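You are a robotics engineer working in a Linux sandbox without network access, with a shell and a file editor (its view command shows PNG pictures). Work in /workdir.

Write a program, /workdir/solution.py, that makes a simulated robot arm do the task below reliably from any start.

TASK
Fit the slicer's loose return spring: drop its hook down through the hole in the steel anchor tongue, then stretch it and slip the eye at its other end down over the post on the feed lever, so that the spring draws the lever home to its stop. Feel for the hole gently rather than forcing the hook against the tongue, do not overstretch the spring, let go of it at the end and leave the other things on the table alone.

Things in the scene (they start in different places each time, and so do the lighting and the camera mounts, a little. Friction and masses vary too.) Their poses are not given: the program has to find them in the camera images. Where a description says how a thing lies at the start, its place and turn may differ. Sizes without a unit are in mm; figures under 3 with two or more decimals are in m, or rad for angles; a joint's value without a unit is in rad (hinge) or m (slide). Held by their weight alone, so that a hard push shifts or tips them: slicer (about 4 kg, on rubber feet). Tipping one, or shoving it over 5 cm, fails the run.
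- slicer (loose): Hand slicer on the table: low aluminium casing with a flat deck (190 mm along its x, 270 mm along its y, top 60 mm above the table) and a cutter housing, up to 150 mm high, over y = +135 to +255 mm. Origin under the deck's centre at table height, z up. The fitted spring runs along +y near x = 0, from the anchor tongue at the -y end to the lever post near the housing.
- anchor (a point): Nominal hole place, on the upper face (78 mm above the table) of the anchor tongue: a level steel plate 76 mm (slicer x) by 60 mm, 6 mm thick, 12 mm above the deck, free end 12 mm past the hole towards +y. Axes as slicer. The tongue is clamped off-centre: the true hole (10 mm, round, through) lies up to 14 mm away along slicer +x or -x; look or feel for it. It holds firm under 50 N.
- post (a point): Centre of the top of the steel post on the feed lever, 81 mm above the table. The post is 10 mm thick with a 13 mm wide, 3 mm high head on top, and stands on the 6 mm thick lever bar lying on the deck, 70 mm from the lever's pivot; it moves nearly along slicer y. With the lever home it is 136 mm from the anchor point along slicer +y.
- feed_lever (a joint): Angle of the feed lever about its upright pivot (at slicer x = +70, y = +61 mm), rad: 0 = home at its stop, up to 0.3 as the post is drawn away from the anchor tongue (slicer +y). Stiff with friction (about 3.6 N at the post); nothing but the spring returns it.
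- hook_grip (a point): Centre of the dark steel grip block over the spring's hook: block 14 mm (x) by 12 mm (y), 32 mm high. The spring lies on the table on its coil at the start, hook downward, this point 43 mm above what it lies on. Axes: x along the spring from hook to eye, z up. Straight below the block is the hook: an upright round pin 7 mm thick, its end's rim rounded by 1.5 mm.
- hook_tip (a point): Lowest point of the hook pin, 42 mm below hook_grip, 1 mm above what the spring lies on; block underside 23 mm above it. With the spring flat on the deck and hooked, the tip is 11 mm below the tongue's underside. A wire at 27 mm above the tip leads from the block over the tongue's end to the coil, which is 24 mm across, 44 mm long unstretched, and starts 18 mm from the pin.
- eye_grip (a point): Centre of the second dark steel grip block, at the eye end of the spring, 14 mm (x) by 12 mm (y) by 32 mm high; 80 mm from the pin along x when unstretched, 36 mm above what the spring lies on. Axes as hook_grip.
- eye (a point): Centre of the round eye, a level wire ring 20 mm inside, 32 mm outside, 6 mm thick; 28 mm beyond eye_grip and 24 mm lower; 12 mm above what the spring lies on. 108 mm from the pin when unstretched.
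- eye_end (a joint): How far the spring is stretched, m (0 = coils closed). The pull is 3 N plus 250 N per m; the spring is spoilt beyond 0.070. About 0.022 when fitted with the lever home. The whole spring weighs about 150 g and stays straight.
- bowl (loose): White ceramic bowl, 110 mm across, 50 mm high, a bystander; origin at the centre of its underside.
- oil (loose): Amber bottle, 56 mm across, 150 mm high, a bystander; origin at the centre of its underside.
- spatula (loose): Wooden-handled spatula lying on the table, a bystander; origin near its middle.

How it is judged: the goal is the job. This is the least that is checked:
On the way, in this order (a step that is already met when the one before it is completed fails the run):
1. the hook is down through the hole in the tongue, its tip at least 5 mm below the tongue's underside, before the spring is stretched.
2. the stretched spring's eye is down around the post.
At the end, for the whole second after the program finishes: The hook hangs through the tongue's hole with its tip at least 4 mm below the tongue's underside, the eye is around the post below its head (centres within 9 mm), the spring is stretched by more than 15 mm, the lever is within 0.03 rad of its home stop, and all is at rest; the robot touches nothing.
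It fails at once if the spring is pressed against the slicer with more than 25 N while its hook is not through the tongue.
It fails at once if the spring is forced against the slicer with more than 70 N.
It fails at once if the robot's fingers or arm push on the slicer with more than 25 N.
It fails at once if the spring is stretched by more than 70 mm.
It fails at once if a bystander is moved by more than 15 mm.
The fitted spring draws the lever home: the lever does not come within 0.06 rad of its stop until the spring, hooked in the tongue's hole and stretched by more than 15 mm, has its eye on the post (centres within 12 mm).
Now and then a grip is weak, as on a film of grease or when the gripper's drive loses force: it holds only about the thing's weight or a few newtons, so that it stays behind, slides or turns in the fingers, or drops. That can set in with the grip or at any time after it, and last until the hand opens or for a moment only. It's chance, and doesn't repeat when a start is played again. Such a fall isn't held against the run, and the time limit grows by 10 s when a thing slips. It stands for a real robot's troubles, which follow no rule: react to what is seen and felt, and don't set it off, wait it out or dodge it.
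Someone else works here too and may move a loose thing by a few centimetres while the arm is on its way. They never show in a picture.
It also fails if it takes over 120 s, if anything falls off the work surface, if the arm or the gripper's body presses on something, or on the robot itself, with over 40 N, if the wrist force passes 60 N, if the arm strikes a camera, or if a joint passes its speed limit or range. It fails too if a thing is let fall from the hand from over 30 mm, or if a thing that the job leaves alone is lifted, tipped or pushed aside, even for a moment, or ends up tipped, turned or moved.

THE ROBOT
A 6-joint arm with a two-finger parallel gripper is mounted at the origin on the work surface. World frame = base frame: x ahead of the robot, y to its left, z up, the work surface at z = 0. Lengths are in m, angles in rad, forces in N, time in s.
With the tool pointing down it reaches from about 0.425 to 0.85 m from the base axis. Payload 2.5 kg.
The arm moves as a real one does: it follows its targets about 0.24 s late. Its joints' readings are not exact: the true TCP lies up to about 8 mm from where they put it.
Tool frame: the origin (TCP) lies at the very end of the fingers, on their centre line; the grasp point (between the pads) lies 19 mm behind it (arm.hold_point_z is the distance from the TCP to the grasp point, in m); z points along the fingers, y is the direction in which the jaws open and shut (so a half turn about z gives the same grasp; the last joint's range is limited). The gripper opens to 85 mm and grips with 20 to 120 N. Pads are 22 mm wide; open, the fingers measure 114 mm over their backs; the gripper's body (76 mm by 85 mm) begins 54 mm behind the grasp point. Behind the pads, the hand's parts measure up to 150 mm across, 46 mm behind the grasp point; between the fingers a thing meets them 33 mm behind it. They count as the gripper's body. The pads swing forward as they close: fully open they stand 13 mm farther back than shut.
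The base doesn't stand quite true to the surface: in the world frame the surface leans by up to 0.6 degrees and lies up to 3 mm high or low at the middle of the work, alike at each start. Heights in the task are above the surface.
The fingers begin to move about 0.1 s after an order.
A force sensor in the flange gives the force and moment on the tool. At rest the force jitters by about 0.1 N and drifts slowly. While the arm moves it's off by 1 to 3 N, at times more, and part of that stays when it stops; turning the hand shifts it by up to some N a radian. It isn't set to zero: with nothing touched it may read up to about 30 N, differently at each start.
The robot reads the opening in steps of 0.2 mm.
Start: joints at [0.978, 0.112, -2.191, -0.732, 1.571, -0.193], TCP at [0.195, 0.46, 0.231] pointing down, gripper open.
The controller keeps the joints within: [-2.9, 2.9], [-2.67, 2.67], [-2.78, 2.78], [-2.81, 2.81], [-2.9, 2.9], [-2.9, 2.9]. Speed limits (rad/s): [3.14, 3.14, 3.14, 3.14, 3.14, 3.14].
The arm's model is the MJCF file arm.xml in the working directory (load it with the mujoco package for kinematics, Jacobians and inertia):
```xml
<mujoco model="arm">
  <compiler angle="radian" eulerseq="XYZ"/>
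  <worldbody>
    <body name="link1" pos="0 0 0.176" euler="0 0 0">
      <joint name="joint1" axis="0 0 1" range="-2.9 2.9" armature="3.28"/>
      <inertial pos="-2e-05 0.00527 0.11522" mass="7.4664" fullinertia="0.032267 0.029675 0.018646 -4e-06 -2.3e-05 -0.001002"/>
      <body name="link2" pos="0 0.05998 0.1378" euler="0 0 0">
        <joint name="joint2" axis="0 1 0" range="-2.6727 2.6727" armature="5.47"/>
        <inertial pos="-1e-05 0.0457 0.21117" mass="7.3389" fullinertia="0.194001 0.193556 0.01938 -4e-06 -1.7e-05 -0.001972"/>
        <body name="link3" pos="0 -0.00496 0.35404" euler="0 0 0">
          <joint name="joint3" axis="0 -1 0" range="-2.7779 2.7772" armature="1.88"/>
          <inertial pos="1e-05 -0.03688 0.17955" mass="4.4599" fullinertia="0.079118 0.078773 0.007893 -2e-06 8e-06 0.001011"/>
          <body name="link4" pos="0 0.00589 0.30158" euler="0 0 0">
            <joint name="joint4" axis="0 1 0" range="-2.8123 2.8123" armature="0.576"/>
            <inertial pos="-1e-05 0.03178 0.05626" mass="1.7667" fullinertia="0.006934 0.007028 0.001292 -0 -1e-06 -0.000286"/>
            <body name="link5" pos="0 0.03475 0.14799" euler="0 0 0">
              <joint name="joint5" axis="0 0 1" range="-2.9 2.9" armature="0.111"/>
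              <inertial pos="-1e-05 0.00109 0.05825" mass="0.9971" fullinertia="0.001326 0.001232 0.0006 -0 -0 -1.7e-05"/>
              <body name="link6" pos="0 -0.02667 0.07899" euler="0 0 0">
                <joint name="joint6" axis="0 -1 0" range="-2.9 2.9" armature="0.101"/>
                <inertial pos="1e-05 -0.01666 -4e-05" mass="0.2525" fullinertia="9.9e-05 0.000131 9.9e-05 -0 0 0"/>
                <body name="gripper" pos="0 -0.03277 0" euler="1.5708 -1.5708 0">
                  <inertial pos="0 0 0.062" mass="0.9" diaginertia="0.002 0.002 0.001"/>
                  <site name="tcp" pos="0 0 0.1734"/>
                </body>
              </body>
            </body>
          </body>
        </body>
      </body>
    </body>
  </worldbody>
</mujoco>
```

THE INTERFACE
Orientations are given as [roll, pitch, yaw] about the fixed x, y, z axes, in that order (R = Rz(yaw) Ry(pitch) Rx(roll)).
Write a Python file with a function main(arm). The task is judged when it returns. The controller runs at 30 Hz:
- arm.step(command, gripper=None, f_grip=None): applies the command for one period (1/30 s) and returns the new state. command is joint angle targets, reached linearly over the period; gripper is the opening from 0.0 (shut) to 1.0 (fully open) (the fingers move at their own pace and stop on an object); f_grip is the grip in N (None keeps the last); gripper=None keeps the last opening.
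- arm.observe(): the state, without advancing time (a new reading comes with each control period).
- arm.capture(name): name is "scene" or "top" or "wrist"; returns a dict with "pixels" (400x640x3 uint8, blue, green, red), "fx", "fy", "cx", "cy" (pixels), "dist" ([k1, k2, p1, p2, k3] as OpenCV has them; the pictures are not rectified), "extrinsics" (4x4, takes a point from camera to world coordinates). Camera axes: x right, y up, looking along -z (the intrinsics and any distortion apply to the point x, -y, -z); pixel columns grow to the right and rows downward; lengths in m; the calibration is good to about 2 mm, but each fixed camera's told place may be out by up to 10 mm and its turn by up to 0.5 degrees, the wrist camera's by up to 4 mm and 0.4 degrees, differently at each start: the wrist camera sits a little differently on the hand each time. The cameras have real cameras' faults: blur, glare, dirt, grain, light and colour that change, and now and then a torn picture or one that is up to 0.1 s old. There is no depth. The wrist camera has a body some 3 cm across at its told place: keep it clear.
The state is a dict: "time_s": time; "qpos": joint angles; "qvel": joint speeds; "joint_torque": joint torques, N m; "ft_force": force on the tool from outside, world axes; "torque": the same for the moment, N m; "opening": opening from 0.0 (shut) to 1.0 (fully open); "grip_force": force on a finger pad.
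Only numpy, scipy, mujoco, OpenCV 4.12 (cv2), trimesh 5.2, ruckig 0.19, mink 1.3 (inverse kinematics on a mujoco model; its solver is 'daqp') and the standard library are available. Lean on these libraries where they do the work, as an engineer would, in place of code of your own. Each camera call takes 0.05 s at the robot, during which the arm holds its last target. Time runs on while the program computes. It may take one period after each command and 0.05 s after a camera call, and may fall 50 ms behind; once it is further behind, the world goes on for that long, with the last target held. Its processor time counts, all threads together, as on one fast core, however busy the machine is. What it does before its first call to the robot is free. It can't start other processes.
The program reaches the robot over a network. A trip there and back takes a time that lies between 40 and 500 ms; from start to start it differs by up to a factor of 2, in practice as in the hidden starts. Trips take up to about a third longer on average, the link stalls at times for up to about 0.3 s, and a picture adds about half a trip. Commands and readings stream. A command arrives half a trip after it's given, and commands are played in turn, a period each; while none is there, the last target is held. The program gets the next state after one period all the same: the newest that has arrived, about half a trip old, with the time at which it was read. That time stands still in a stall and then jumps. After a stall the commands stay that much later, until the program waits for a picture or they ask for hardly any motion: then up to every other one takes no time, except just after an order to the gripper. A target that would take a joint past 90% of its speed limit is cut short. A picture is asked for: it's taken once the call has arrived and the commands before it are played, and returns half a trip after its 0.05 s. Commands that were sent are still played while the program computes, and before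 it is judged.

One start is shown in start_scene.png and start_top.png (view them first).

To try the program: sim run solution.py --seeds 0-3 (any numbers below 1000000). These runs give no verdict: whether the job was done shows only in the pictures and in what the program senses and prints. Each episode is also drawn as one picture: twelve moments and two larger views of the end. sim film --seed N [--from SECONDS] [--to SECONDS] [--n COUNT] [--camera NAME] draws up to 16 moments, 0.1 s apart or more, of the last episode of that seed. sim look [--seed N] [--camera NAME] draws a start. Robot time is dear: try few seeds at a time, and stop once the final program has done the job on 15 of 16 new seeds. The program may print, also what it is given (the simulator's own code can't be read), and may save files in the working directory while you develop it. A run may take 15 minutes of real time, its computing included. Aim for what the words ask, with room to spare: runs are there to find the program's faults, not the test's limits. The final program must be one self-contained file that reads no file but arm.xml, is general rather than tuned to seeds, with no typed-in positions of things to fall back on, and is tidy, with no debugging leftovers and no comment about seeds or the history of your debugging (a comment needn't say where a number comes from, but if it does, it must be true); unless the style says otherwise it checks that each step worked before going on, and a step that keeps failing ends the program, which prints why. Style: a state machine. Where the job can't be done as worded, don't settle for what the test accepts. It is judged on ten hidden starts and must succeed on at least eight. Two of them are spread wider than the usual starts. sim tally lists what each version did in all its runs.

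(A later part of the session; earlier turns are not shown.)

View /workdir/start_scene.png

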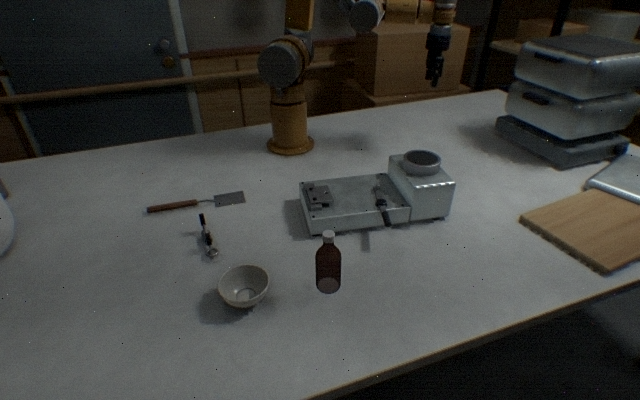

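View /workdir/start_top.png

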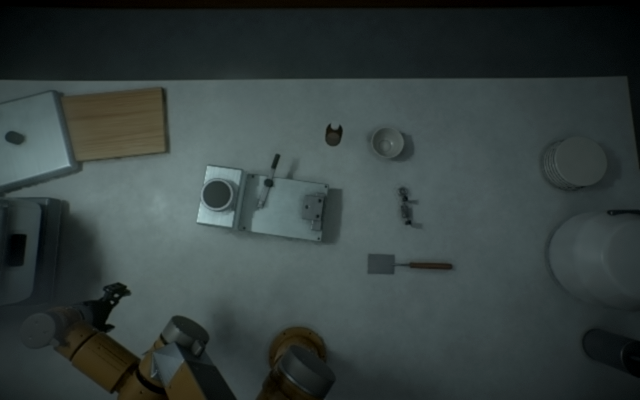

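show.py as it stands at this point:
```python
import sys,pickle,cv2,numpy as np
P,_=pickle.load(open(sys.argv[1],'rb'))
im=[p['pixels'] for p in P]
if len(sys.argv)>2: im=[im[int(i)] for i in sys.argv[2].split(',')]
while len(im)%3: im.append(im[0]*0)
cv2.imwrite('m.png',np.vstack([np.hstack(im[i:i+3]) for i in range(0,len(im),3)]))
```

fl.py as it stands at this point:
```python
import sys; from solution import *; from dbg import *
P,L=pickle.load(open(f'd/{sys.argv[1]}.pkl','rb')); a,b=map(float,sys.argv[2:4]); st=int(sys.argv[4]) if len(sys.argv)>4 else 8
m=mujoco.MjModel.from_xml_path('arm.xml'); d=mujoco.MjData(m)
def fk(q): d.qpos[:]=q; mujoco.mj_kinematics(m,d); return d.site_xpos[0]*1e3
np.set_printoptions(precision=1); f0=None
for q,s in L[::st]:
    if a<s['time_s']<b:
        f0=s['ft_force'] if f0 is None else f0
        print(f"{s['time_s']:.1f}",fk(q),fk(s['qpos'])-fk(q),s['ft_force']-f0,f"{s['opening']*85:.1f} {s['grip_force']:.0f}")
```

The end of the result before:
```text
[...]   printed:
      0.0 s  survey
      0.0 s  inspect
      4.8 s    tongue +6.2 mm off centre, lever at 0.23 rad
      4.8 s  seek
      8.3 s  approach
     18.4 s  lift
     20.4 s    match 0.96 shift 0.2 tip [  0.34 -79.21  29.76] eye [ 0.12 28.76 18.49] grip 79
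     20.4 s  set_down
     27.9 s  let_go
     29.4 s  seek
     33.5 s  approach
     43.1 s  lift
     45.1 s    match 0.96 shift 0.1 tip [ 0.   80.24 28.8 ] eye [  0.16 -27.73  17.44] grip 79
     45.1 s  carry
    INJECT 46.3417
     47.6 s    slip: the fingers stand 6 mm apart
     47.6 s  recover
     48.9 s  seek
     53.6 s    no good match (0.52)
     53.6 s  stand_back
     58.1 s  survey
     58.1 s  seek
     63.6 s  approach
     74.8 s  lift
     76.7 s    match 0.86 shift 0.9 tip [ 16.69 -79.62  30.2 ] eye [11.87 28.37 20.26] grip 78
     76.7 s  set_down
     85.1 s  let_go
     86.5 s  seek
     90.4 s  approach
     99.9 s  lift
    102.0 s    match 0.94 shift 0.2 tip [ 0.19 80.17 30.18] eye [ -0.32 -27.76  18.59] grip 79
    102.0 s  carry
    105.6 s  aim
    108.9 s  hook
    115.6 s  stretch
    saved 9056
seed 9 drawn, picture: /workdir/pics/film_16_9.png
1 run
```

```bash
cd /workdir; sim film --seed 8 --from 35.5 --to 44 --n 16 --camera wrist; python show.py d/9056.pkl 2,3,4,9,14,15,17,18,19,20,21,22; python fl.py 9f9a 35 44 6
```

View /workdir/m.png

View /workdir/pics/film_16_9.png

```text
picture: /workdir/pics/part_0_8.png
35.1 [505.1 197.1 107.5] [  2.9 -11.9  -1.2] [0. 0. 0.] 11.5 79
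35.3 [503.7 202.9 108.1] [  4.3 -17.6  -1.8] [-0.1 -0.4  0.2] 11.5 79
35.6 [502.2 208.7 108.7] [  4.2 -19.9  -2.3] [ 1.5 -4.  -0.4] 11.5 79
35.7 [500.8 214.5 109.2] [  4.7 -21.1  -2.4] [ 1.2 -5.1 -0.7] 11.5 79
36.0 [499.4 220.3 109.8] [  4.6 -20.3  -2.3] [ 1.9 -6.6 -1.6] 11.5 79
36.1 [498.3 225.  110.3] [  4.7 -21.3  -2.5] [ 1.9 -7.4 -1.8] 11.5 79
36.3 [498.2 225.4 110.3] [  4.1 -18.4  -2.2] [ 2.1 -8.5 -1.5] 11.5 79
36.5 [498.2 225.4 110.3] [  2.4 -11.7  -1.6] [ 2.4 -9.9 -2.3] 11.5 79
36.7 [498.2 225.4 110.3] [ 1.5 -6.7 -0.6] [ 0.6 -9.7  5.5] 24.0 5
37.0 [498.2 225.4 110.3] [0.  0.5 0.4] [-0.2 -0.2  2.3] 24.0 0
37.2 [498.2 225.3 110.3] [0.  0.3 0.4] [-0.2 -0.5  2.1] 24.0 0
37.4 [499.4 220.5 109.7] [-1.1  5.1  1. ] [-0.2 -0.5  1.9] 24.0 0
37.5 [501.3 212.8 108.6] [-2.9 12.8  2.2] [-1.   2.9  2.5] 5.9 0
37.8 [503.1 205.1 107.6] [-4.5 20.4  3.4] [-0.9 -0.2  3.8] 0.0 1
38.0 [505.  197.3 106.5] [-5.5 26.6  4.6] [-1.2  0.8  6.4] 0.0 2
38.2 [506.9 189.7 105.5] [-5.3 27.8  5.1] [-0.4  1.4  8.9] 0.0 3
38.4 [507.6 186.6 105. ] [-4.3 26.5  5.8] [-4.7  6.9 15.1] 0.0 7
38.6 [507.6 186.6 105. ] [-1.9 20.2  5.6] [-5.  10.  17.6] 0.0 7
38.7 [507.6 186.6 105. ] [ 0.1 14.7  5.4] [-5.5 13.7 19.2] 0.0 8
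38.9 [507.6 186.6 105. ] [-0.6  2.  -0. ] [-0.4 -1.7  0.8] 0.0 0
39.2 [507.6 186.6 105. ] [-0.1  0.3 -0. ] [-0.2  0.2  2.4] 0.0 0
39.4 [507.6 186.6 105. ] [-0.2  0.  -0.2] [-0.5 -0.1  1.9] 0.0 0
39.6 [507.6 186.6 104.7] [-0.  -0.1  0.3] [-0.3 -0.2  1.8] 0.0 0
39.8 [507.5 187.1 103. ] [ 0.1 -0.5  2.1] [-0.5 -0.2  1.8] 0.0 0
39.9 [507.4 187.5 101. ] [ 0.1 -1.   3.9] [-0.4 -0.   1.5] 0.0 0
40.1 [507.3 188.   99.1] [ 0.3 -1.8  5.6] [-0.3 -0.4  2.1] 0.0 0
40.3 [507.3 188.4  97.5] [ 0.2 -2.2  6.6] [ 0.1 -0.4  2.1] 0.0 0
40.6 [507.2 188.4  97.4] [-0.  -1.3  4.8] [ 0.1 -0.4  2. ] 0.0 0
40.8 [507.2 188.4  97.4] [ 0.  -0.8  3.2] [0.3 0.  1.9] 0.0 0
41.0 [507.2 188.4  97.4] [-0.  -0.3  1.4] [-0.1 -0.2  1.9] 0.0 0
41.2 [507.2 188.4  97.4] [-0.   0.   0.3] [-0.3 -0.2  2.3] 0.0 0
41.3 [507.2 188.4  97.4] [ 0.  -0.   0.1] [-0.4 -0.2  2. ] 0.0 0
41.6 [507.2 188.4  97.4] [ 0. -0.  0.] [-0.4 -0.1  1.9] 0.0 0
41.7 [507.2 188.4  97.4] [ 0. -0.  0.] [-0.4 -0.   1.6] 0.0 0
42.0 [507.2 188.4  97.4] [ 0.  -0.1  0. ] [ 0.1 -1.   1.9] 4.7 0
42.1 [507.2 188.4  97.4] [-0.  -0.3 -0.1] [-0.2 -1.6  1.1] 25.7 1
42.4 [507.2 188.4  98.3] [ 0.8 -0.7 -0.4] [ 0.2 -3.7  3.5] 34.0 2
42.6 [507.2 188.4 109.5] [  0.7  -0.4 -11.6] [ 0.6 -4.1  3.4] 34.0 2
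42.7 [507.2 188.4 126. ] [  0.6  -0.1 -28.2] [ 0.7 -4.2  3.4] 34.0 2
43.0 [507.3 188.4 132.3] [  0.2   0.  -34.3] [ 1.4 -3.4  1.8] 34.0 2
43.1 [507.1 187.7 135. ] [ -0.6   1.4 -30.4] [-0.6 -1.5  0.9] 34.0 1
43.4 [505.3 180.6 160.8] [  2.1   8.9 -39.1] [-0.3 -0.3  1.1] 34.0 0
43.5 [504.  175.2 180.1] [  3.4  13.9 -51.1] [-0.2 -0.1  1.3] 34.0 0
43.8 [504.  175.1 180.7] [  2.2  12.6 -46.4] [0.2 0.9 0.8] 34.0 0
43.9 [504.  175.1 180.7] [  2.2   8.3 -29.7] [-0.5  0.2  1.3] 34.0 0
```

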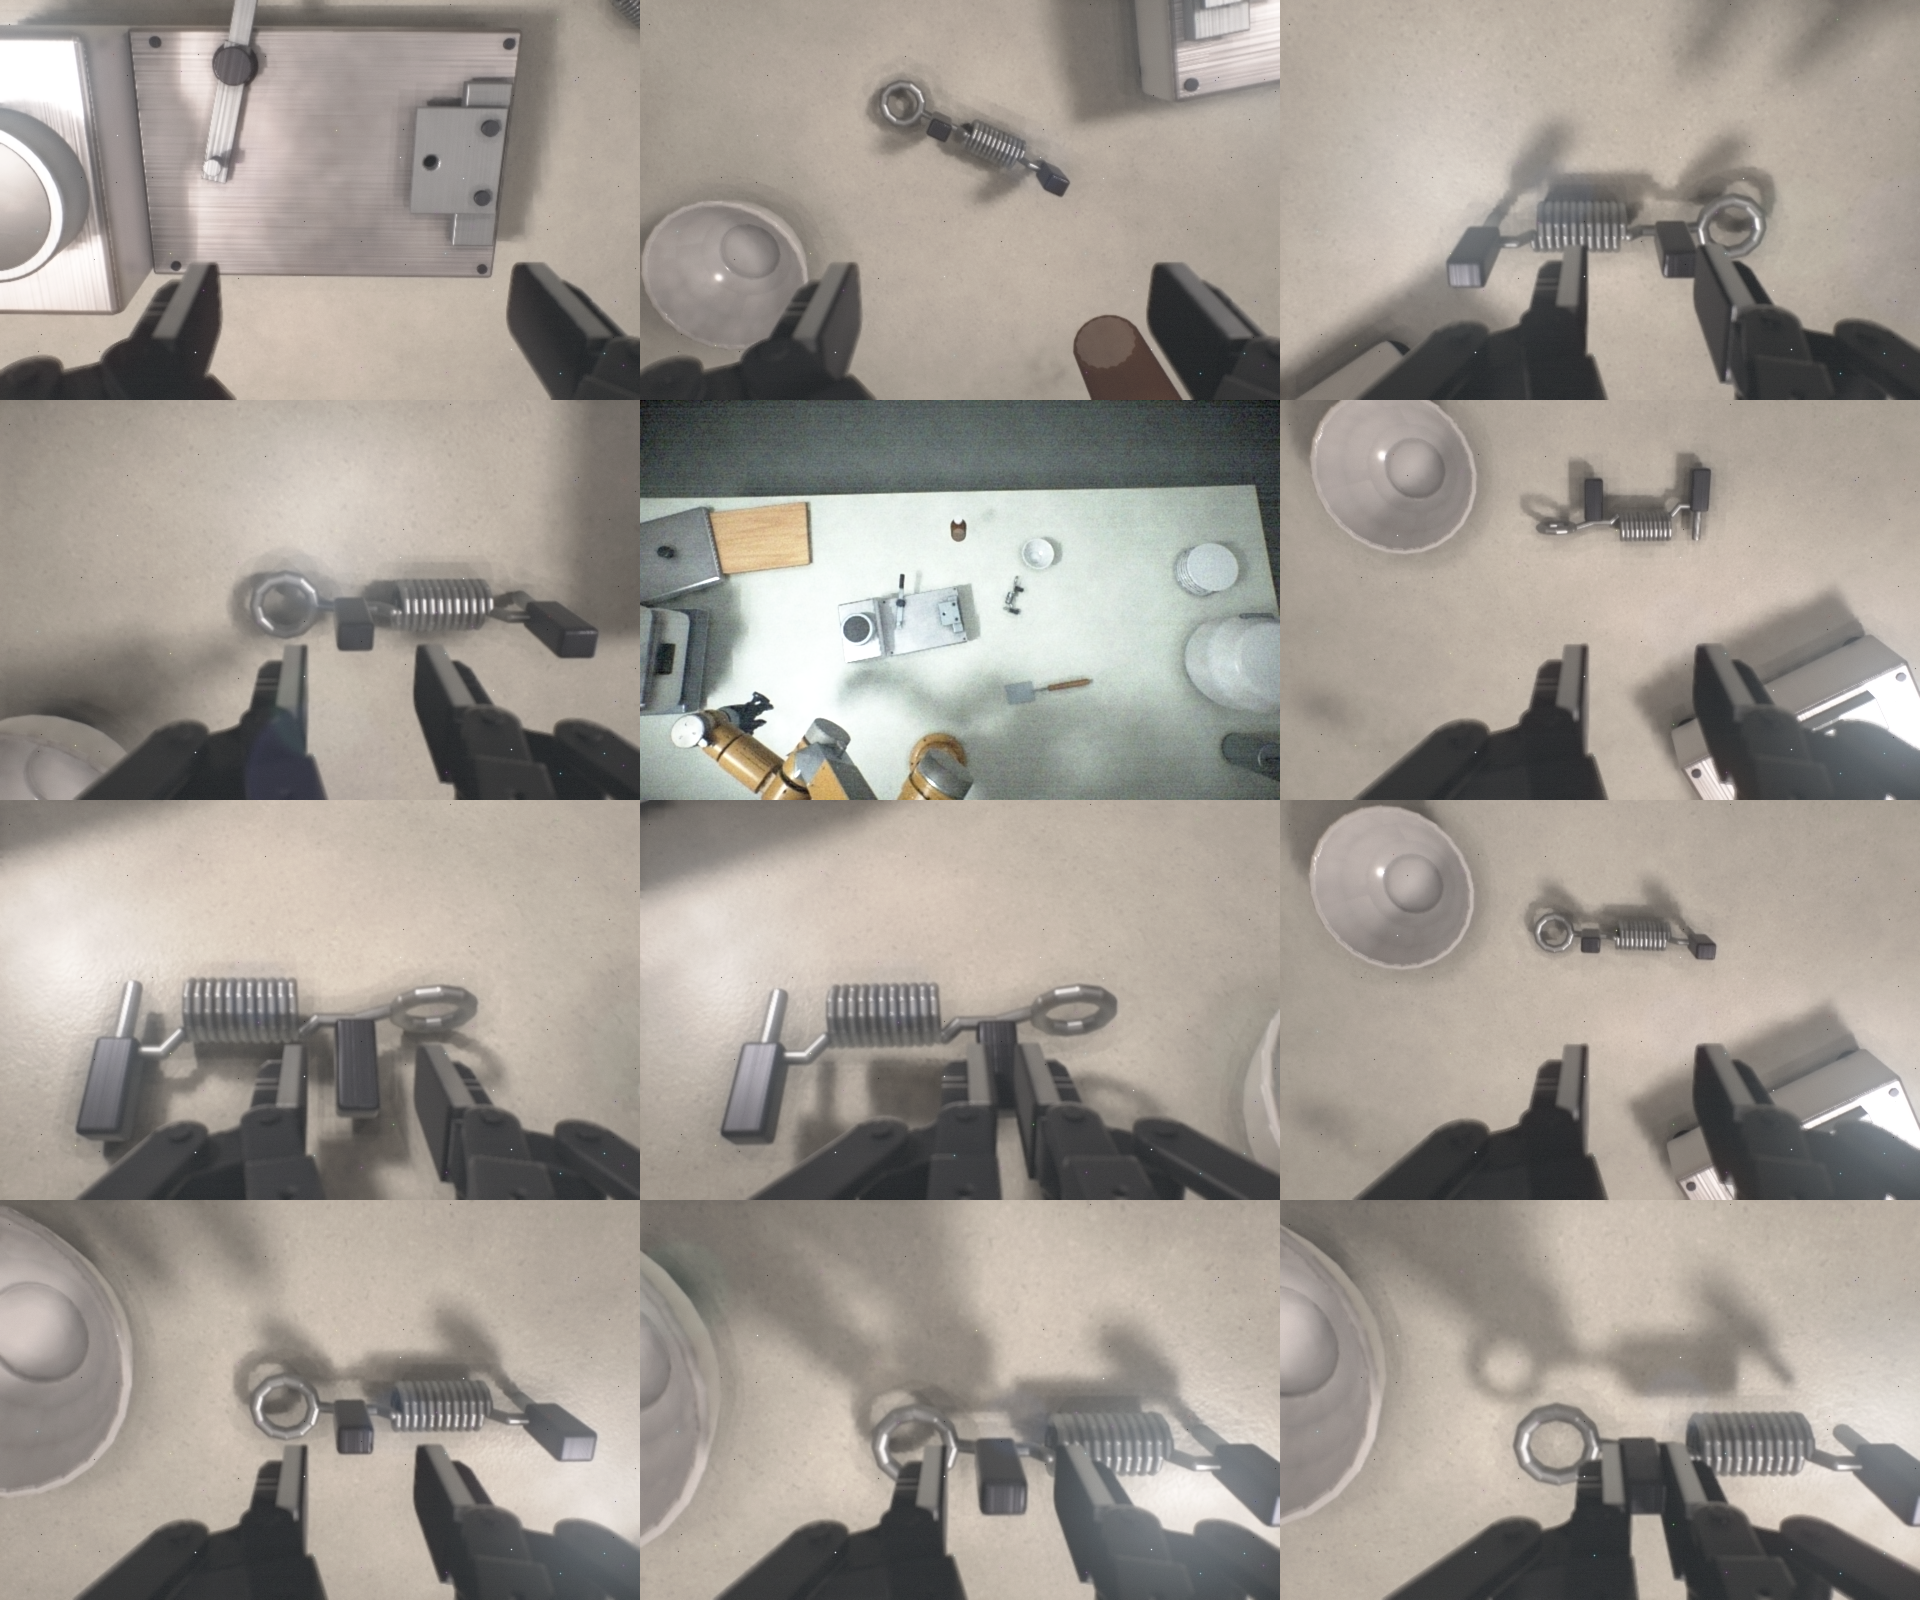

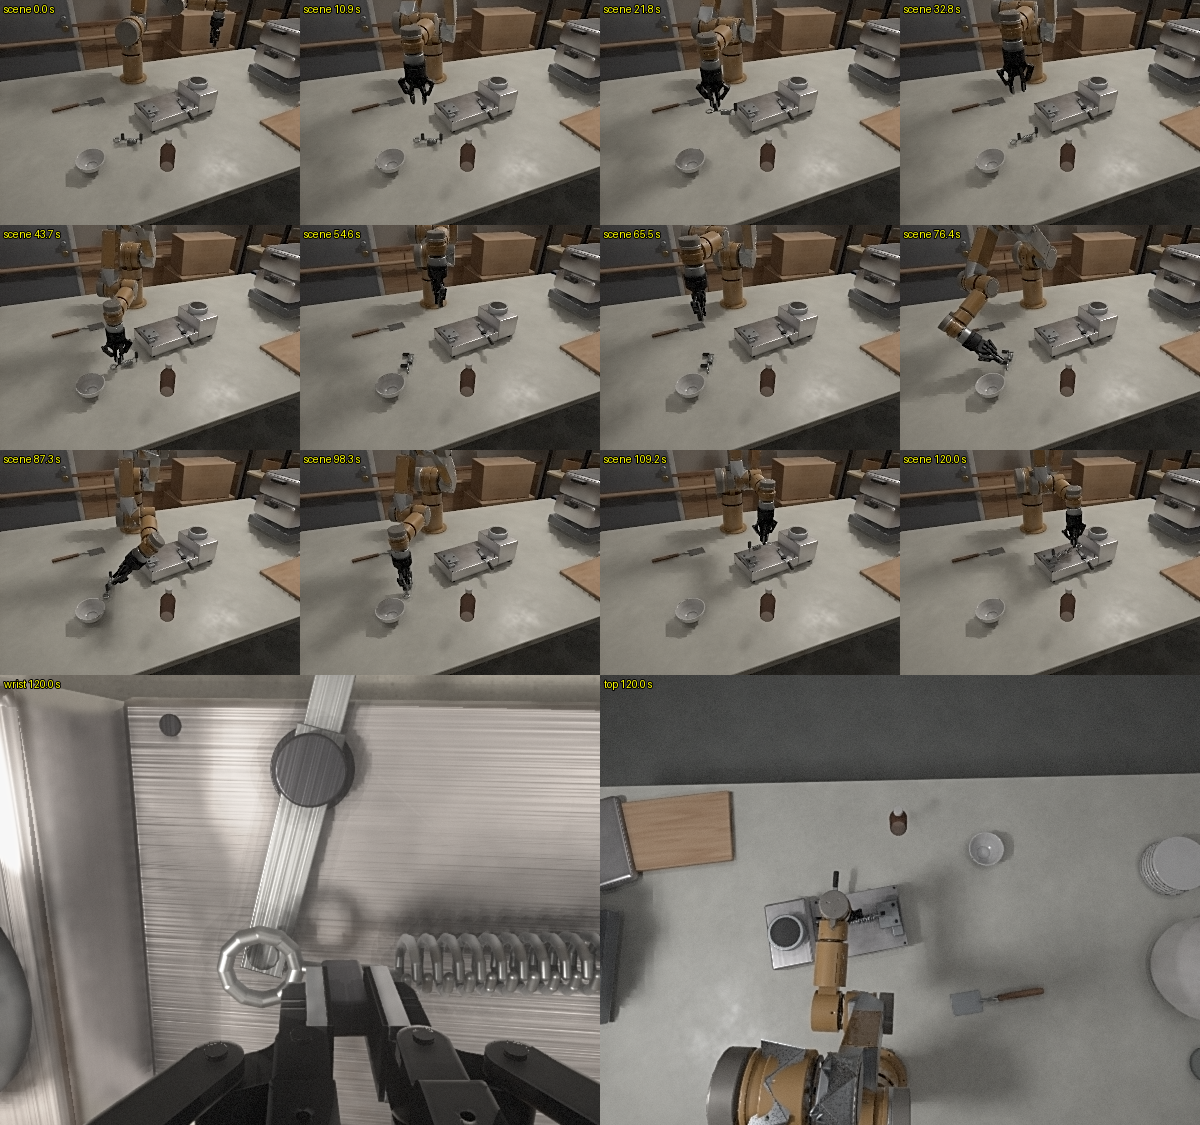

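View /workdir/pics/part_0_8.png

```bash
cd /workdir; python show.py d/9056.pkl 12,13,14,16,8,10; sed -n '/^# -* the job/,$p' solution.py
```

View /workdir/m.png

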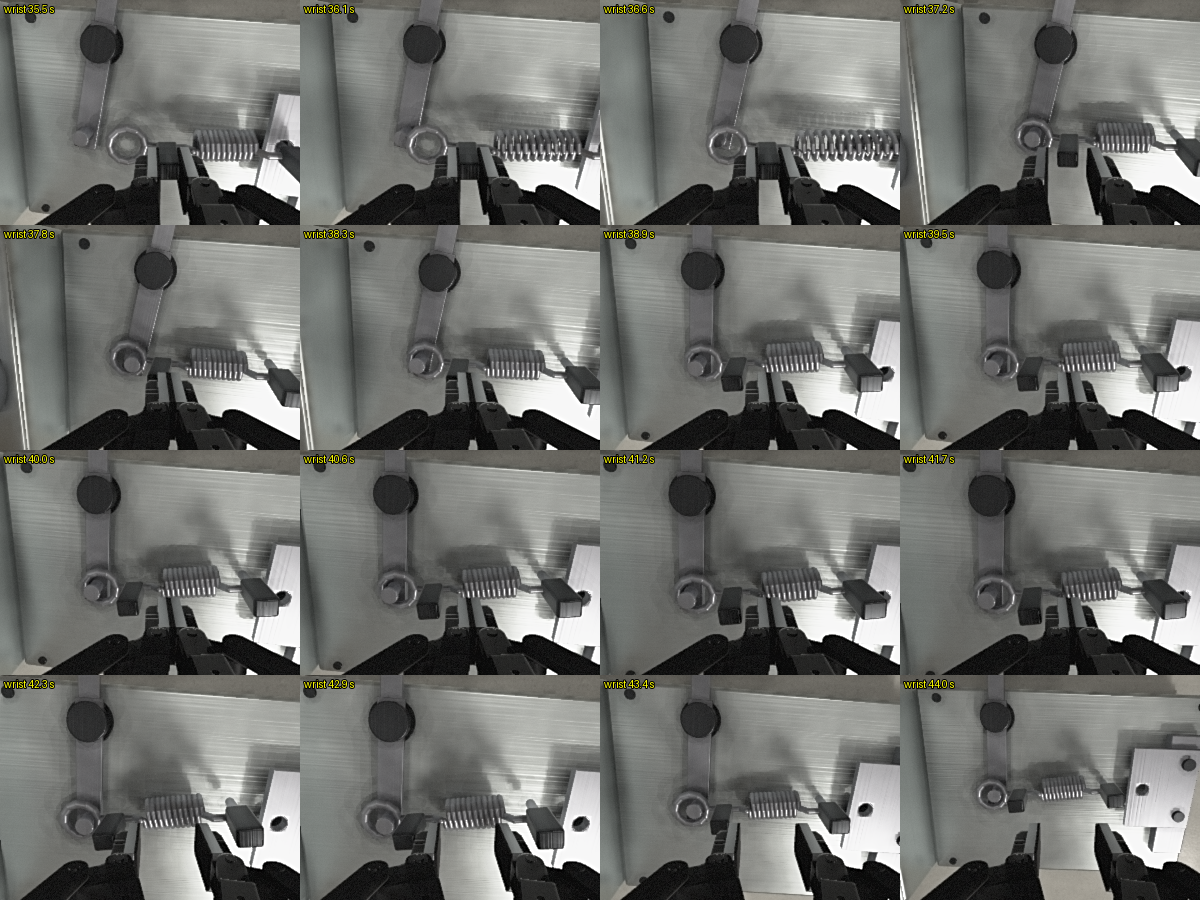

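```text
# ---------------------------------------------------------------- the job

GRIP_FORCE = 80
OPEN_GAP = 34 * MM
GRASP = pointing_down(mm(80, 0, 30), -np.pi / 2)  # the tool, in the spring's frame
TRAVEL_Z = 0.21  # fingertip height at which a held spring clears the bottle and the housing
HOVER = 1.5 * MM  # the held spring stays this far above the deck
TILT = 0.115  # rad by which the hooked spring is raised to pass its eye over the post
SPRING_RATE = 250
ARM_GIVE = 3 * MM  # about how far the arm yields to the stretched spring
HAND = np.array([mm(0, 22, -18, 14), mm(0, -22, -18, 14), mm(0, 42, -65, 26), mm(0, -42, -65, 26), mm(0, 0, -105, 46),
                 mm(0, 0, -160, 46), mm(0, 0, -215, 60), mm(74, -13, -144, 22)])  # balls that enclose the hand
PECKS = [np.zeros(3)] + [r * MM * np.array([np.cos(a), np.sin(a), 0]) for r, n in ((2.5, 6), (5, 10))
                         for a in np.arange(n) * 2 * np.pi / n]
ATTEMPTS = 5
TIME_LIMIT = 120


class Job:
    """Each state is a method that returns the next state, or None when the job is done."""

    def __init__(self, arm):
        self.robot = Robot(arm)
        self.slicer = None
        self.spring = None  # as last seen lying
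        self.held = None  # pose of the spring's eye end in the tool frame
        self.guesses = []
        self.bystanders = None
        self.dropped = False  # the spring may lie any way up, and on the slicer
        self.hooked = False
        self.regrip = False  # the spring has shifted in the hand
        self.missed = 0
        self.aim_point = None  # where the eye is steered to

    def run(self):
        state, visits = self.survey, Counter()
        while state:
            visits[state.__name__] += 1
            if visits[state.__name__] > ATTEMPTS:
                raise Abort(f"the step '{state.__name__}' was tried {ATTEMPTS} times")
            self.say(state.__name__)
            try:
                state = state()
            except Slipped as slip:
                self.say(f"  slip: {slip}")
                state = self.recover

    def say(self, text):
        print(f"{self.robot.state['time_s']:5.1f} s  {text}")

    # ---- helpers

    def clearance(self, balls):
        """Least distance from some balls (x, y, z, radius) to the slicer and the bystanders."""
        centres, columns = balls[:, :3], self.bystanders
        gaps = [np.linalg.norm(np.maximum(np.abs(apply(np.linalg.inv(pose), centres)) - half, 0), axis=1)
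                for pose, half in slicer_boxes(self.slicer.pose)]
        beside = np.linalg.norm(centres[:, None, :2] - columns[:, :2], axis=2) - columns[:, 2]
        gaps.append(np.hypot(np.maximum(beside, 0), np.maximum(centres[:, 2:] - columns[:, 3], 0)).min(1))
        return (np.min(gaps, axis=0) - balls[:, 3]).min()

    def hand_clearance(self, tool, first=0):
        return self.clearance(np.c_[apply(tool, HAND[first:, :3]), HAND[first:, 3]])

    def reachable(self, tool):
        return all(self.robot.joints_for(pose) is not None for pose in (tool, at_height(tool, TRAVEL_Z)))

    def travel(self, goal):
        """Up, across above everything, and down to the goal."""
        robot = self.robot
        if robot.pose[2, 3] < TRAVEL_Z - 0.03:
            robot.move(at_height(robot.pose, TRAVEL_Z))
        robot.move(at_height(goal, max(TRAVEL_Z, goal[2, 3])))
        if goal[2, 3] < TRAVEL_Z:
            robot.move(goal)

    def view_pose(self, point, z, yaw):
        """A pose, turned as near yaw as the arm allows, that has the point in the middle of the wrist picture."""
        for turn in (0, 0.5, -0.5, 1.5, -1.5, np.pi):
            pose = pointing_down([*point[:2], z], yaw + turn) @ frame((0.2 * (z - point[2]) - 0.04) * X)
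            pose[:2, 3] *= np.clip(np.linalg.norm(pose[:2, 3]), REACH[0], REACH[1] - 0.05) / np.linalg.norm(pose[:2, 3])
            if self.robot.joints_for(pose) is not None:
                return pose
        raise Abort(f"the arm can't look at {point.round(3)}")

    def see(self, find, enough, tries=2):
        """What find(view) makes of wrist pictures, taken until its quality is enough; None if it never is."""
        for _ in range(tries):
            found = find(self.robot.look())
            if found.quality() >= enough:
                return found
        self.say(f"  no good match ({found.quality():.2f})")
        return None

    def hooked_pose(self, toward, tilt=0.0, stretch=0.0):
        """Tool pose that has the hook in the hole and the spring pointing at a point."""
        up, hole = self.slicer.pose[:3, 2], self.slicer.hole()
        side = unit(np.cross(up, toward - hole))
        flat = frame(hole + (DECK_Z + HOVER - ANCHOR[2]) * up)
        flat[:3, :3] = np.c_[np.cross(side, up), side, up]
        return flat @ turn_about(13.5 * MM * Z, -tilt * Y) @ frame(stretch * X) @ np.linalg.inv(self.held)

    def held_square(self):
        """Whether the spring hangs in the hand the way it must for hooking."""
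        return Rotation.from_matrix((GRASP @ self.held)[:3, :3]).magnitude() < 0.4

    def stretch_to(self, point):
        return np.linalg.norm((point - self.slicer.hole())[:2]) - EYE[0]

    def eye_pose(self, point, tilt=0.0):
        """Tool pose that has the hooked spring stretched so that its eye comes down on a point."""
        if self.stretch_to(point) > 62 * MM:
            raise Abort("reaching the post would overstretch the spring")
        return self.hooked_pose(point, tilt, self.stretch_to(point))

    def watch_spring(self, view, stretch=0.0):
        """Check that the spring sits in the hand as before, follow it if not, and mask it in the view."""
        spring = assess(view, Spring(view.tool @ self.held @ frame(-stretch * X), [stretch]))
        print("   ev", round(spring.in_hand_quality(), 2), {k: round(float(v), 2) for k, v in spring.seen.items()})
        if spring.in_hand_quality() < 0.6:
            starts = [frame(-sag * MM * Z) @ turn_about(mm(80, 0, 42), roll * X) for sag in (0, 6, 12) for roll in (0, -0.2, 0.2)]
            found = max((fit(view, Spring(spring.pose @ start, [stretch]), [3 * MM] * 3 + [0.15, 0.05, 0.03, 1e-6],
                             EYE_BLOCK + stretch * X, WIDE) for start in starts), key=Spring.in_hand_quality)
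            held = np.linalg.inv(view.tool) @ found.eye_end()
            shift = np.linalg.norm(apply(held, EYE) - apply(self.held, EYE))
            if max(spring.in_hand_quality(), found.in_hand_quality()) < 0.4:
                raise Slipped("the spring is not to be seen in the hand")
            if shift > 3 * MM and found.in_hand_quality() > spring.in_hand_quality() + 0.2:
                self.say(f"  the spring has shifted {shift / MM:.0f} mm in the hand")
                self.held, self.regrip, spring = held, True, found
        if not stretch:
            found = fit_at_any_depth(view, spring, [2 * MM] * 3 + [0.02, 0.008, 0.012, 1e-6], EYE_BLOCK, 2 * MM, NARROW)
            if found.seen["ring"] > 0.6 and found.seen["hook block"] > 0.6:
                self.held, spring = np.linalg.inv(view.tool) @ found.pose, found
                print("   held", apply(self.held, HOOK_TIP) / MM, apply(self.held, EYE) / MM)
        view.blockers += [(spring.eye_end() @ frame(EYE), mm(17, 17, 4)), (spring.pose @ frame(mm(0, 0, 28)), mm(6, 6, 28)),
                          (spring.pose @ frame(mm(50, 0, 14) + stretch / 2 * X), mm(42, 12, 12) + stretch / 2 * X)]
        return view

    # ---- states

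    def survey(self):
        """Find everything roughly in the top picture."""
        view = View(self.robot.arm.capture("top"), [(self.robot.pose @ frame(-0.15 * Z), mm(90, 90, 170))])
        (score, pose), = search(view, SLICER_OUTLINE, np.tile(PIVOT + 0.07 * Z, (5, 1)), 0, WORK_MIDDLE, WORK_RADIUS,
                                5 * MM, ALL_YAWS)
        if score < 0.3:
            self.say(f"  no slicer in the top picture ({score:.2f})")
            return self.survey
        self.slicer = self.slicer or Slicer(pose)
        colour_mask = coloured(view)
        view.blockers += slicer_boxes(pose)
        view.usable &= ~ndimage.binary_dilation(ndimage.binary_opening(colour_mask), iterations=4)
        self.guesses = spring_guesses(view, UPRIGHT + ON_SIDE if self.dropped else UPRIGHT)
        if self.dropped:
            self.guesses.insert(1, pose @ frame(mm(0, -75, 60), np.pi / 2 * Z))
        if self.bystanders is None:
            self.bystanders = find_bystanders(view, colour_mask)
        if self.slicer.seen:
            return self.seek
        self.slicer = Slicer(pose)
        return self.inspect

    def inspect(self):
        """Measure the slicer, its tongue and its lever from above."""
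        rough = self.slicer.pose
        self.travel(pointing_down(apply(rough, mm(15, -15, 270)), heading(rough[:, 0])))
        found = self.see(lambda view: find_slicer(view, rough), 0.6, 3)
        if not found:
            return self.stand_back
        self.slicer = found
        self.say(f"  tongue {found.joints[0] / MM:+.1f} mm off centre, lever at {found.joints[1]:.2f} rad")
        return self.seek

    def stand_back(self):
        """Clear the top camera's view."""
        self.travel(self.robot.home)
        self.robot.hold(0.4)
        return self.survey

    def seek(self):
        """Look from above at the places where the spring may be."""
        table = self.slicer.pose[2, 3]
        while self.guesses:
            guess = self.guesses.pop(0)
            middle = apply(guess, MIDDLE)
            self.travel(self.view_pose(np.r_[middle[:2], table], TRAVEL_Z + 0.04 * self.dropped, heading(guess[:, 0]) - np.pi / 2))
            if self.dropped:
                floors, rests, radius = [table, table + DECK_Z], UPRIGHT + ON_SIDE, 0.13
            else:
                floors, rests, radius = [table], UPRIGHT, 0.09
            self.spring = self.see(lambda view: find_spring(view, middle, radius, floors, rests), 0.55)
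            if self.spring:
                return self.approach
        self.dropped = True
        return self.stand_back

    def plan_grasp(self):
        """Tool pose for the eye block, relative to the spring."""
        pose = self.spring.pose
        if pose[2, 2] > 0.85:
            level = frame(apply(pose, EYE_BLOCK), heading(pose[:, 0]) * Z) @ frame(-EYE_BLOCK)
            base = level if pose[2, 2] > 0.997 else pose
            options = [base @ GRASP @ frame(rotvec=turn * Z) for turn in (0, np.pi)]
            return next((tool for tool in options if self.reachable(tool)), None)
        # On its side: lean the hand towards the block's top, so that it can be stood up with the opposite lean.
        up = unit(Z - pose[2, 0] * pose[:3, 0])
        roll = np.arctan2(pose[:3, 1] @ up, pose[:3, 2] @ up)
        for lean in (0.8, 0.65, 0.0):
            across = mm(80, 0, 35) + (2 + 3 * lean) * MM * np.sign(roll) * Y - (1 - lean / 0.8) * mm(0, 6 * np.sign(roll), -4)
            base = pose @ frame(across, -(roll - lean * np.sign(roll)) * X) @ pointing_down((0, 0, 0), -np.pi / 2)
            options = sorted((base @ frame(rotvec=turn * Z) for turn in (0, np.pi)), key=lambda tool: -tool[2, 0])
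            for tool in options:
                if (lean == 0 or self.hand_clearance(tool, 4) > 8 * MM) and self.reachable(tool):
                    return tool
        return None

    def approach(self):
        """Bring the open fingers round the eye block, looking again on the way, and close them."""
        robot = self.robot
        robot.set_gap(OPEN_GAP)
        upright = self.spring.pose[2, 2] > 0.85
        spread = [4 * MM] * 3 + ([0.1, 0.05] if self.dropped else [0.02, 0.015]) + [0.04, 1e-6]

        def refind(view):
            near = fit_at_any_depth(view, self.spring, spread, MIDDLE)
            if near.quality() > 0.6:
                return near
            middle = apply(self.spring.pose, MIDDLE)
            return max(near, find_spring(view, middle, 0.06, [middle[2] - MIDDLE[2]], UPRIGHT if upright else ON_SIDE),
                       key=Spring.quality)

        for attempt in range(3):
            tool = self.plan_grasp()
            if tool is None:
                raise Abort("the spring lies where the hand can't take it")
            above = raised(tool, 40 * MM)
            (robot.move if attempt and abs(robot.joints_for(above)[5] - robot.q[5]) < 0.6 else self.travel)(above)
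            before, found = self.spring, self.see(refind, 0.5)
            if not found:
                self.guesses = [before.pose]
                return self.seek
            self.spring = found
            if np.abs(apply(found.pose, np.array([EYE, HOOK_TIP])) - apply(before.pose, np.array([EYE, HOOK_TIP]))).max() < 10 * MM:
                break
        tool = self.plan_grasp()
        if tool is None:
            return self.approach
        if self.dropped:
            free = robot.press(raised(tool, 5 * MM), 0.025, 4) and robot.press(tool, 0.007, 3)
        else:
            free = robot.press(tool, 0.03, 4)
        found = None
        if free or robot.pose[2, 3] < tool[2, 3] + 7 * MM:
            found = self.see(lambda view: fit(view, self.spring, spread, MIDDLE), 0.45)
        if not found:
            self.say("  the block is not between the fingers")
            robot.move(raised(tool, 45 * MM), 0.15)
            return self.approach
        self.spring = found
        self.held = np.linalg.inv(robot.pose) @ found.pose
        robot.grip()
        return self.lift

    def lift(self):
        """Raise the spring a little, and see that it has come along."""
        robot, lying = self.robot, self.spring.pose
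        tip, shank = apply(np.linalg.inv(self.slicer.tongue()) @ lying, np.array([HOOK_TIP, mm(0, 0, 16)]))
        self.hooked = np.linalg.norm((shank - ANCHOR)[:2]) < 6 * MM and tip[2] < 70 * MM and lying[2, 2] > 0.85
        self.regrip = False
        start = robot.pose
        robot.move(raised(start, 2 * MM if self.hooked else 20 * MM), 0.08)
        # The pads have centred the block and squared it up, but left its roll and its height as they were.
        roll = np.arctan2(-self.held[0, 2], -self.held[2, 2])
        square = frame(rotvec=roll * Y) @ frame(rotvec=np.pi * (self.held[1, 0] > 0) * Z) @ np.linalg.inv(GRASP)
        square[:3, 3] += apply(self.held, EYE_BLOCK) * (1, 0, 1) - apply(square, EYE_BLOCK)
        for _ in range(2):
            view = robot.look()
            found = fit(view, Spring(view.tool @ square), [3 * MM, 0.5 * MM, 0.25 * MM, 0.02, 0.008, 0.015, 1e-6], EYE_BLOCK, WIDE)
            held = np.linalg.inv(view.tool) @ found.pose
            shift = np.linalg.norm((apply(held, EYE_BLOCK) - apply(square, EYE_BLOCK))[::2])
            self.say(f"  match {found.in_hand_quality():.2f} shift {shift / MM:.1f} tip {apply(held, HOOK_TIP) / MM} eye {apply(held, EYE) / MM} grip {robot.state['grip_force']:.0f}")
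            if found.in_hand_quality() > 0.55 and shift < 3.5 * MM and robot.state["grip_force"] > GRIP_FORCE / 2:
                break
        else:
            self.say("  the spring has not come along with the hand")
            robot.holding = False
            robot.press(start, 0.012, 4)
            return self.let_go
        self.held = held
        if self.hooked:
            robot.move(self.hooked_pose(self.slicer.post()), 0.03)
            return self.stretch
        return self.carry if self.held_square() else self.set_down

    def set_down(self):
        """Put the held spring on a free part of the table, placed so that the next grasp can be a better one."""
        robot, table = self.robot, self.slicer.pose[2, 3]
        here = apply(robot.pose @ self.held, MIDDLE)[:2]
        places = [here + (dx, dy) for dx in np.arange(-0.3, 0.31, 0.03) for dy in np.arange(-0.45, 0.46, 0.03)]
        places = sorted((p for p in places if REACH[0] + 0.06 < np.linalg.norm(p) < REACH[1] - 0.1 and abs(heading(p)) < 0.7
                         and self.clearance(np.array([[*p, table, 0.075]])) > 15 * MM), key=lambda p: np.linalg.norm(p - here))
        yaws = heading((robot.pose @ self.held)[:, 0]) + np.radians([0, 30, -30, 60, -60, 90, -90, 120, -120, 150, -150, 180])
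        rest = max(UPRIGHT + ON_SIDE, key=lambda rest: 0.45 * rest[2, 2] - (rest @ np.linalg.inv(self.held))[2, 2])
        lying = self.spring
        for place, yaw in ((place, yaw) for place in places[:60] for yaw in yaws):
            self.spring = Spring(frame([*place, table], yaw * Z) @ rest)
            tool = self.spring.pose @ np.linalg.inv(self.held)
            if self.hand_clearance(tool) < 20 * MM or not self.reachable(tool):
                continue
            then = self.plan_grasp()
            if then is not None and (then[:3, 1] @ self.spring.pose[:3, 0] < 0 if rest is UPRIGHT[0] else then[2, 2] > -0.75):
                break
        else:
            self.spring = lying
            raise Abort("there is no free place to put the spring down")
        self.travel(raised(tool, 30 * MM))
        robot.holding = False
        if robot.press(raised(tool, 8 * MM), 0.03, 3):
            robot.press(raised(tool, -12 * MM), 0.008, 2.5)
        return self.let_go

    def let_go(self):
        """Open the hand, draw it away, and look for the spring where it was left."""
        robot = self.robot
        self.guesses, self.dropped, self.hooked = [robot.pose @ self.held], True, False
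        robot.release()
        robot.move(robot.pose @ frame(-35 * MM * Z), 0.15)
        return self.seek

    def carry(self):
        """Take the spring over the slicer and see whether that still stands where it did."""
        self.travel(at_height(self.hooked_pose(self.slicer.post()), TRAVEL_Z))
        found = self.see(lambda view: find_slicer(self.watch_spring(view), self.slicer.pose), 0.55, 3)
        if not found:
            self.robot.move(self.robot.pose @ frame(mm(-20, 20, -40)))
            found = self.see(lambda view: find_slicer(self.watch_spring(view), self.slicer.pose), 0.5, 3)
        if not found:
            return self.carry
        self.say(f"  q {found.quality():.2f} joints {found.joints} hole moved {(found.hole() - self.slicer.hole()) / MM}")
        self.slicer = Slicer(found.pose, self.slicer.joints if found.seen["bar"] < 0.4 else found.joints)
        self.slicer.seen = found.seen
        return self.aim

    def aim(self):
        """Measure the hole from close by, with the hook a little to one side of it."""
        robot = self.robot
        if not self.held_square():
            return self.set_down
        robot.move(raised(self.hooked_pose(self.slicer.post()), 42 * MM) @ frame(mm(-10, 16, 0)), 0.2)
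        fits = []
        for _ in range(4):
            view = self.watch_spring(robot.look(0.65))
            found = fit(view, self.slicer, [2 * MM] * 3 + [0.005, 0.005, 0.008, 0.5 * MM, 0.01], ANCHOR)
            self.say(f"  q {found.quality():.2f} {({k: round(float(v), 2) for k, v in found.seen.items()})} hole moved {(found.hole() - self.slicer.hole()) / MM}")
            if np.mean([found.seen[name] for name in ("tongue", "screw", "hole", "pivot")]) > 0.5:
                if any(np.linalg.norm(found.hole() - other.hole()) < 0.8 * MM for other in fits):
                    self.slicer = found
                    return self.hook
                fits.append(found)
        return self.carry

    def hook(self):
        """Feel for the hole with light touches, then lower the hook through it."""
        robot = self.robot
        goal = self.hooked_pose(self.slicer.post())
        rim = ANCHOR[2] - DECK_Z - HOVER - HOOK_TIP[2]  # height above the goal at which the tip meets the tongue
        robot.move(raised(goal, rim + 12 * MM), 0.1)
        for n, peck in enumerate(PECKS):
            there = frame(peck) @ goal
            robot.move(raised(there, rim + 3 * MM), 0.04)
            if robot.press(raised(there, rim - 5 * MM), 0.006, 3.5) and (
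                    robot.press(there, 0.008, 4.5) or robot.pose[2, 3] < there[2, 3] + 4 * MM):
                self.slicer.pose = frame(peck) @ self.slicer.pose
                self.hooked = True
                return self.let_go if self.regrip or robot.state["grip_force"] < GRIP_FORCE / 2 else self.stretch
            self.say(f"  the hook met the tongue {(robot.pose[2, 3] - there[2, 3] - rim) / MM:.1f}")
            robot.move(raised(there, rim + 3 * MM), 0.04)
            if n == 0 and not self.missed or n == 6 and self.missed == 1:
                break
        self.missed += 1
        return self.aim

    def stretch(self):
        """Tilt the spring about its hook and pull the eye to above the post. The pull proves that the hook holds."""
        robot, post = self.robot, self.slicer.post()
        along = unit(post - self.slicer.hole())
        self.aim_point = post + ARM_GIVE * along
        robot.move(self.hooked_pose(post, TILT), 0.03)
        robot.settle()
        slack = robot.force()

        def pull():
            return (slack - robot.force(3)) @ along

        stretch = self.stretch_to(self.aim_point)
        arrived = robot.move(self.eye_pose(self.aim_point, TILT), 0.03, lambda: pull() > 23)
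        self.say(f"  pull {pull():.1f} N")
        if not arrived or pull() < 0.5 * SPRING_RATE * stretch:
            raise Slipped(f"the spring pulls with {pull():.1f} N")
        return self.seat

    def seat(self):
        """Centre the eye over the post by sight, and swing it down."""
        robot = self.robot
        along = unit((self.aim_point - self.slicer.hole()) * (1, 1, 0))
        for _ in range(3):
            view = self.watch_spring(robot.look(), self.stretch_to(self.slicer.post()))
            if self.regrip:
                raise Slipped("the grip gives under the pull")
            post = fit(view, self.slicer, [1.5 * MM, 1.5 * MM, 0.5 * MM, 0.003, 0.003, 0.005, 1e-6, 0.01], POST_HOME, NARROW).post()
            miss = (post - apply(view.tool @ self.held, EYE)) * (1, 1, 0) - 0.8 * MM * along
            self.say(f"  miss {miss / MM} post moved {(post - self.slicer.post()) / MM} height {(apply(view.tool @ self.held, EYE) - post)[2] / MM:.1f}")
            self.aim_point = self.aim_point + np.clip(miss, -4 * MM, 4 * MM)
            robot.move(self.eye_pose(self.aim_point, TILT), 0.03)
            if np.linalg.norm(miss) < 3 * MM:
                break
        side = np.cross(Z, along)
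        for nudge in (0 * side, along, side, -side, -along):
            point = self.aim_point + 3 * MM * nudge
            robot.move(self.eye_pose(point, TILT), 0.03)
            if robot.press(self.eye_pose(point), 0.008, 7) or robot.pose[2, 3] < self.eye_pose(point)[2, 3] + 4 * MM:
                return self.ease
            self.say("  the eye met the post's head")
            robot.move(self.eye_pose(point, TILT), 0.03)
        raise Slipped("the eye won't go over the post")

    def resting_point(self):
        """Where the eye is when the spring has all but drawn the lever to its stop."""
        home = apply(self.slicer.pose, POST_HOME)
        return home - 3.5 * MM * unit(home - self.slicer.hole())

    def ease(self):
        """Give way to the spring as it draws the lever home, and let go once the lever is seen to have come."""
        robot = self.robot
        robot.move(self.eye_pose(self.resting_point()), 0.02)
        for _ in range(2):
            view = robot.look()
            view.blockers.append((view.tool @ self.held @ frame(EYE), mm(17, 17, 4)))
            lever = scan_lever(view, self.slicer).joints[1]
            self.say(f"  lever {lever:.2f}")
            if lever < 0.08:
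                return self.withdraw
        self.say("  the lever has not followed")
        robot.move(self.eye_pose(self.resting_point() + 3 * MM * self.slicer.pose[:3, 1], TILT), 0.02)
        return self.slacken

    def withdraw(self):
        """Let go of the spring on the slicer."""
        self.robot.release()
        self.robot.move(raised(self.robot.pose, 35 * MM), 0.12)
        return self.verify

    def verify(self):
        """See whether hook, eye and lever are where they belong."""
        robot = self.robot
        robot.move(pointing_down(apply(self.slicer.pose, mm(0, -10, 175)), heading(self.slicer.pose[:, 0])))
        for _ in range(3):
            view = robot.look()
            slicer = fit(view, scan_lever(view, self.slicer), [2 * MM] * 3 + [0.005, 0.005, 0.008, 0.3 * MM, 0.02], ANCHOR)
            toward = slicer.post() - slicer.hole()
            pose = frame(slicer.hole() - 18 * MM * Z + 1.5 * MM * unit(toward), heading(toward) * Z)
            if slicer.joints[1] > 0.1 and slicer.quality() > 0.5:
                break
            stretch = np.linalg.norm(toward) - EYE[0] - 6.5 * MM
            spring = fit(view, Spring(pose, [stretch]), [1.5 * MM] * 3 + [0.15, 0.02, 0.02, 2 * MM], MIDDLE)
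            eye = apply(spring.eye_end(), EYE) - slicer.post()
            tip = apply(spring.pose, HOOK_TIP) - slicer.hole()
            self.say(f"  lever {slicer.joints[1]:.3f} rad, stretch {spring.joints[0] / MM:.0f} mm, eye {np.linalg.norm(eye[:2]) / MM:.0f} mm "
                     f"from the post's centre, tip {-tip[2] / MM - 6:.0f} mm below the tongue (match {spring.quality():.2f})")
            if spring.quality() > 0.5 and slicer.joints[1] < 0.03 and np.linalg.norm(eye[:2]) < 9 * MM:
                return None
        if slicer.joints[1] < 0.06 and spring.quality() > 0.35:
            raise Abort("the lever is near home, but the pictures don't confirm that all is in place")
        self.slicer, self.guesses, self.dropped, self.hooked = slicer, [pose], True, False
        return self.seek

    def recover(self):
        """After a slip: put down a spring that is still in the fingers, or look for it where it fell."""
        robot = self.robot
        robot.holding, self.dropped = False, True
        where = robot.forward(robot.state["qpos"]) @ self.held
        robot.settle()
        empty = robot.gap < 6 * MM
        if self.hooked:
            return self.withdraw if empty else self.slacken
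        if empty:
            robot.set_gap(OPEN_GAP)
            self.guesses = [where]
            return self.seek
        return self.let_go if where[2, 3] < self.spring.pose[2, 3] + 20 * MM else self.set_down

    def slacken(self):
        """Take the pull off the hand, so that the spring doesn't snap back when it is let go."""
        robot = self.robot
        robot.holding = False
        spring = robot.pose @ self.held
        eye = apply(spring, EYE)
        if eye[2] < self.slicer.post()[2] and self.stretch_to(eye) > 20 * MM:
            robot.move(self.eye_pose(self.resting_point()), 0.02)
        else:
            robot.move(self.hooked_pose(eye, max(0.0, spring[2, 0]), MM), 0.04)
            robot.press(self.hooked_pose(eye, 0, MM), 0.01, 4)
        return self.withdraw


def main(arm):
    job = Job(arm)
    try:
        job.run()
        job.say("done: the spring is fitted and the lever is home")
    except Abort as reason:
        job.say(f"stopped: {reason}")
```

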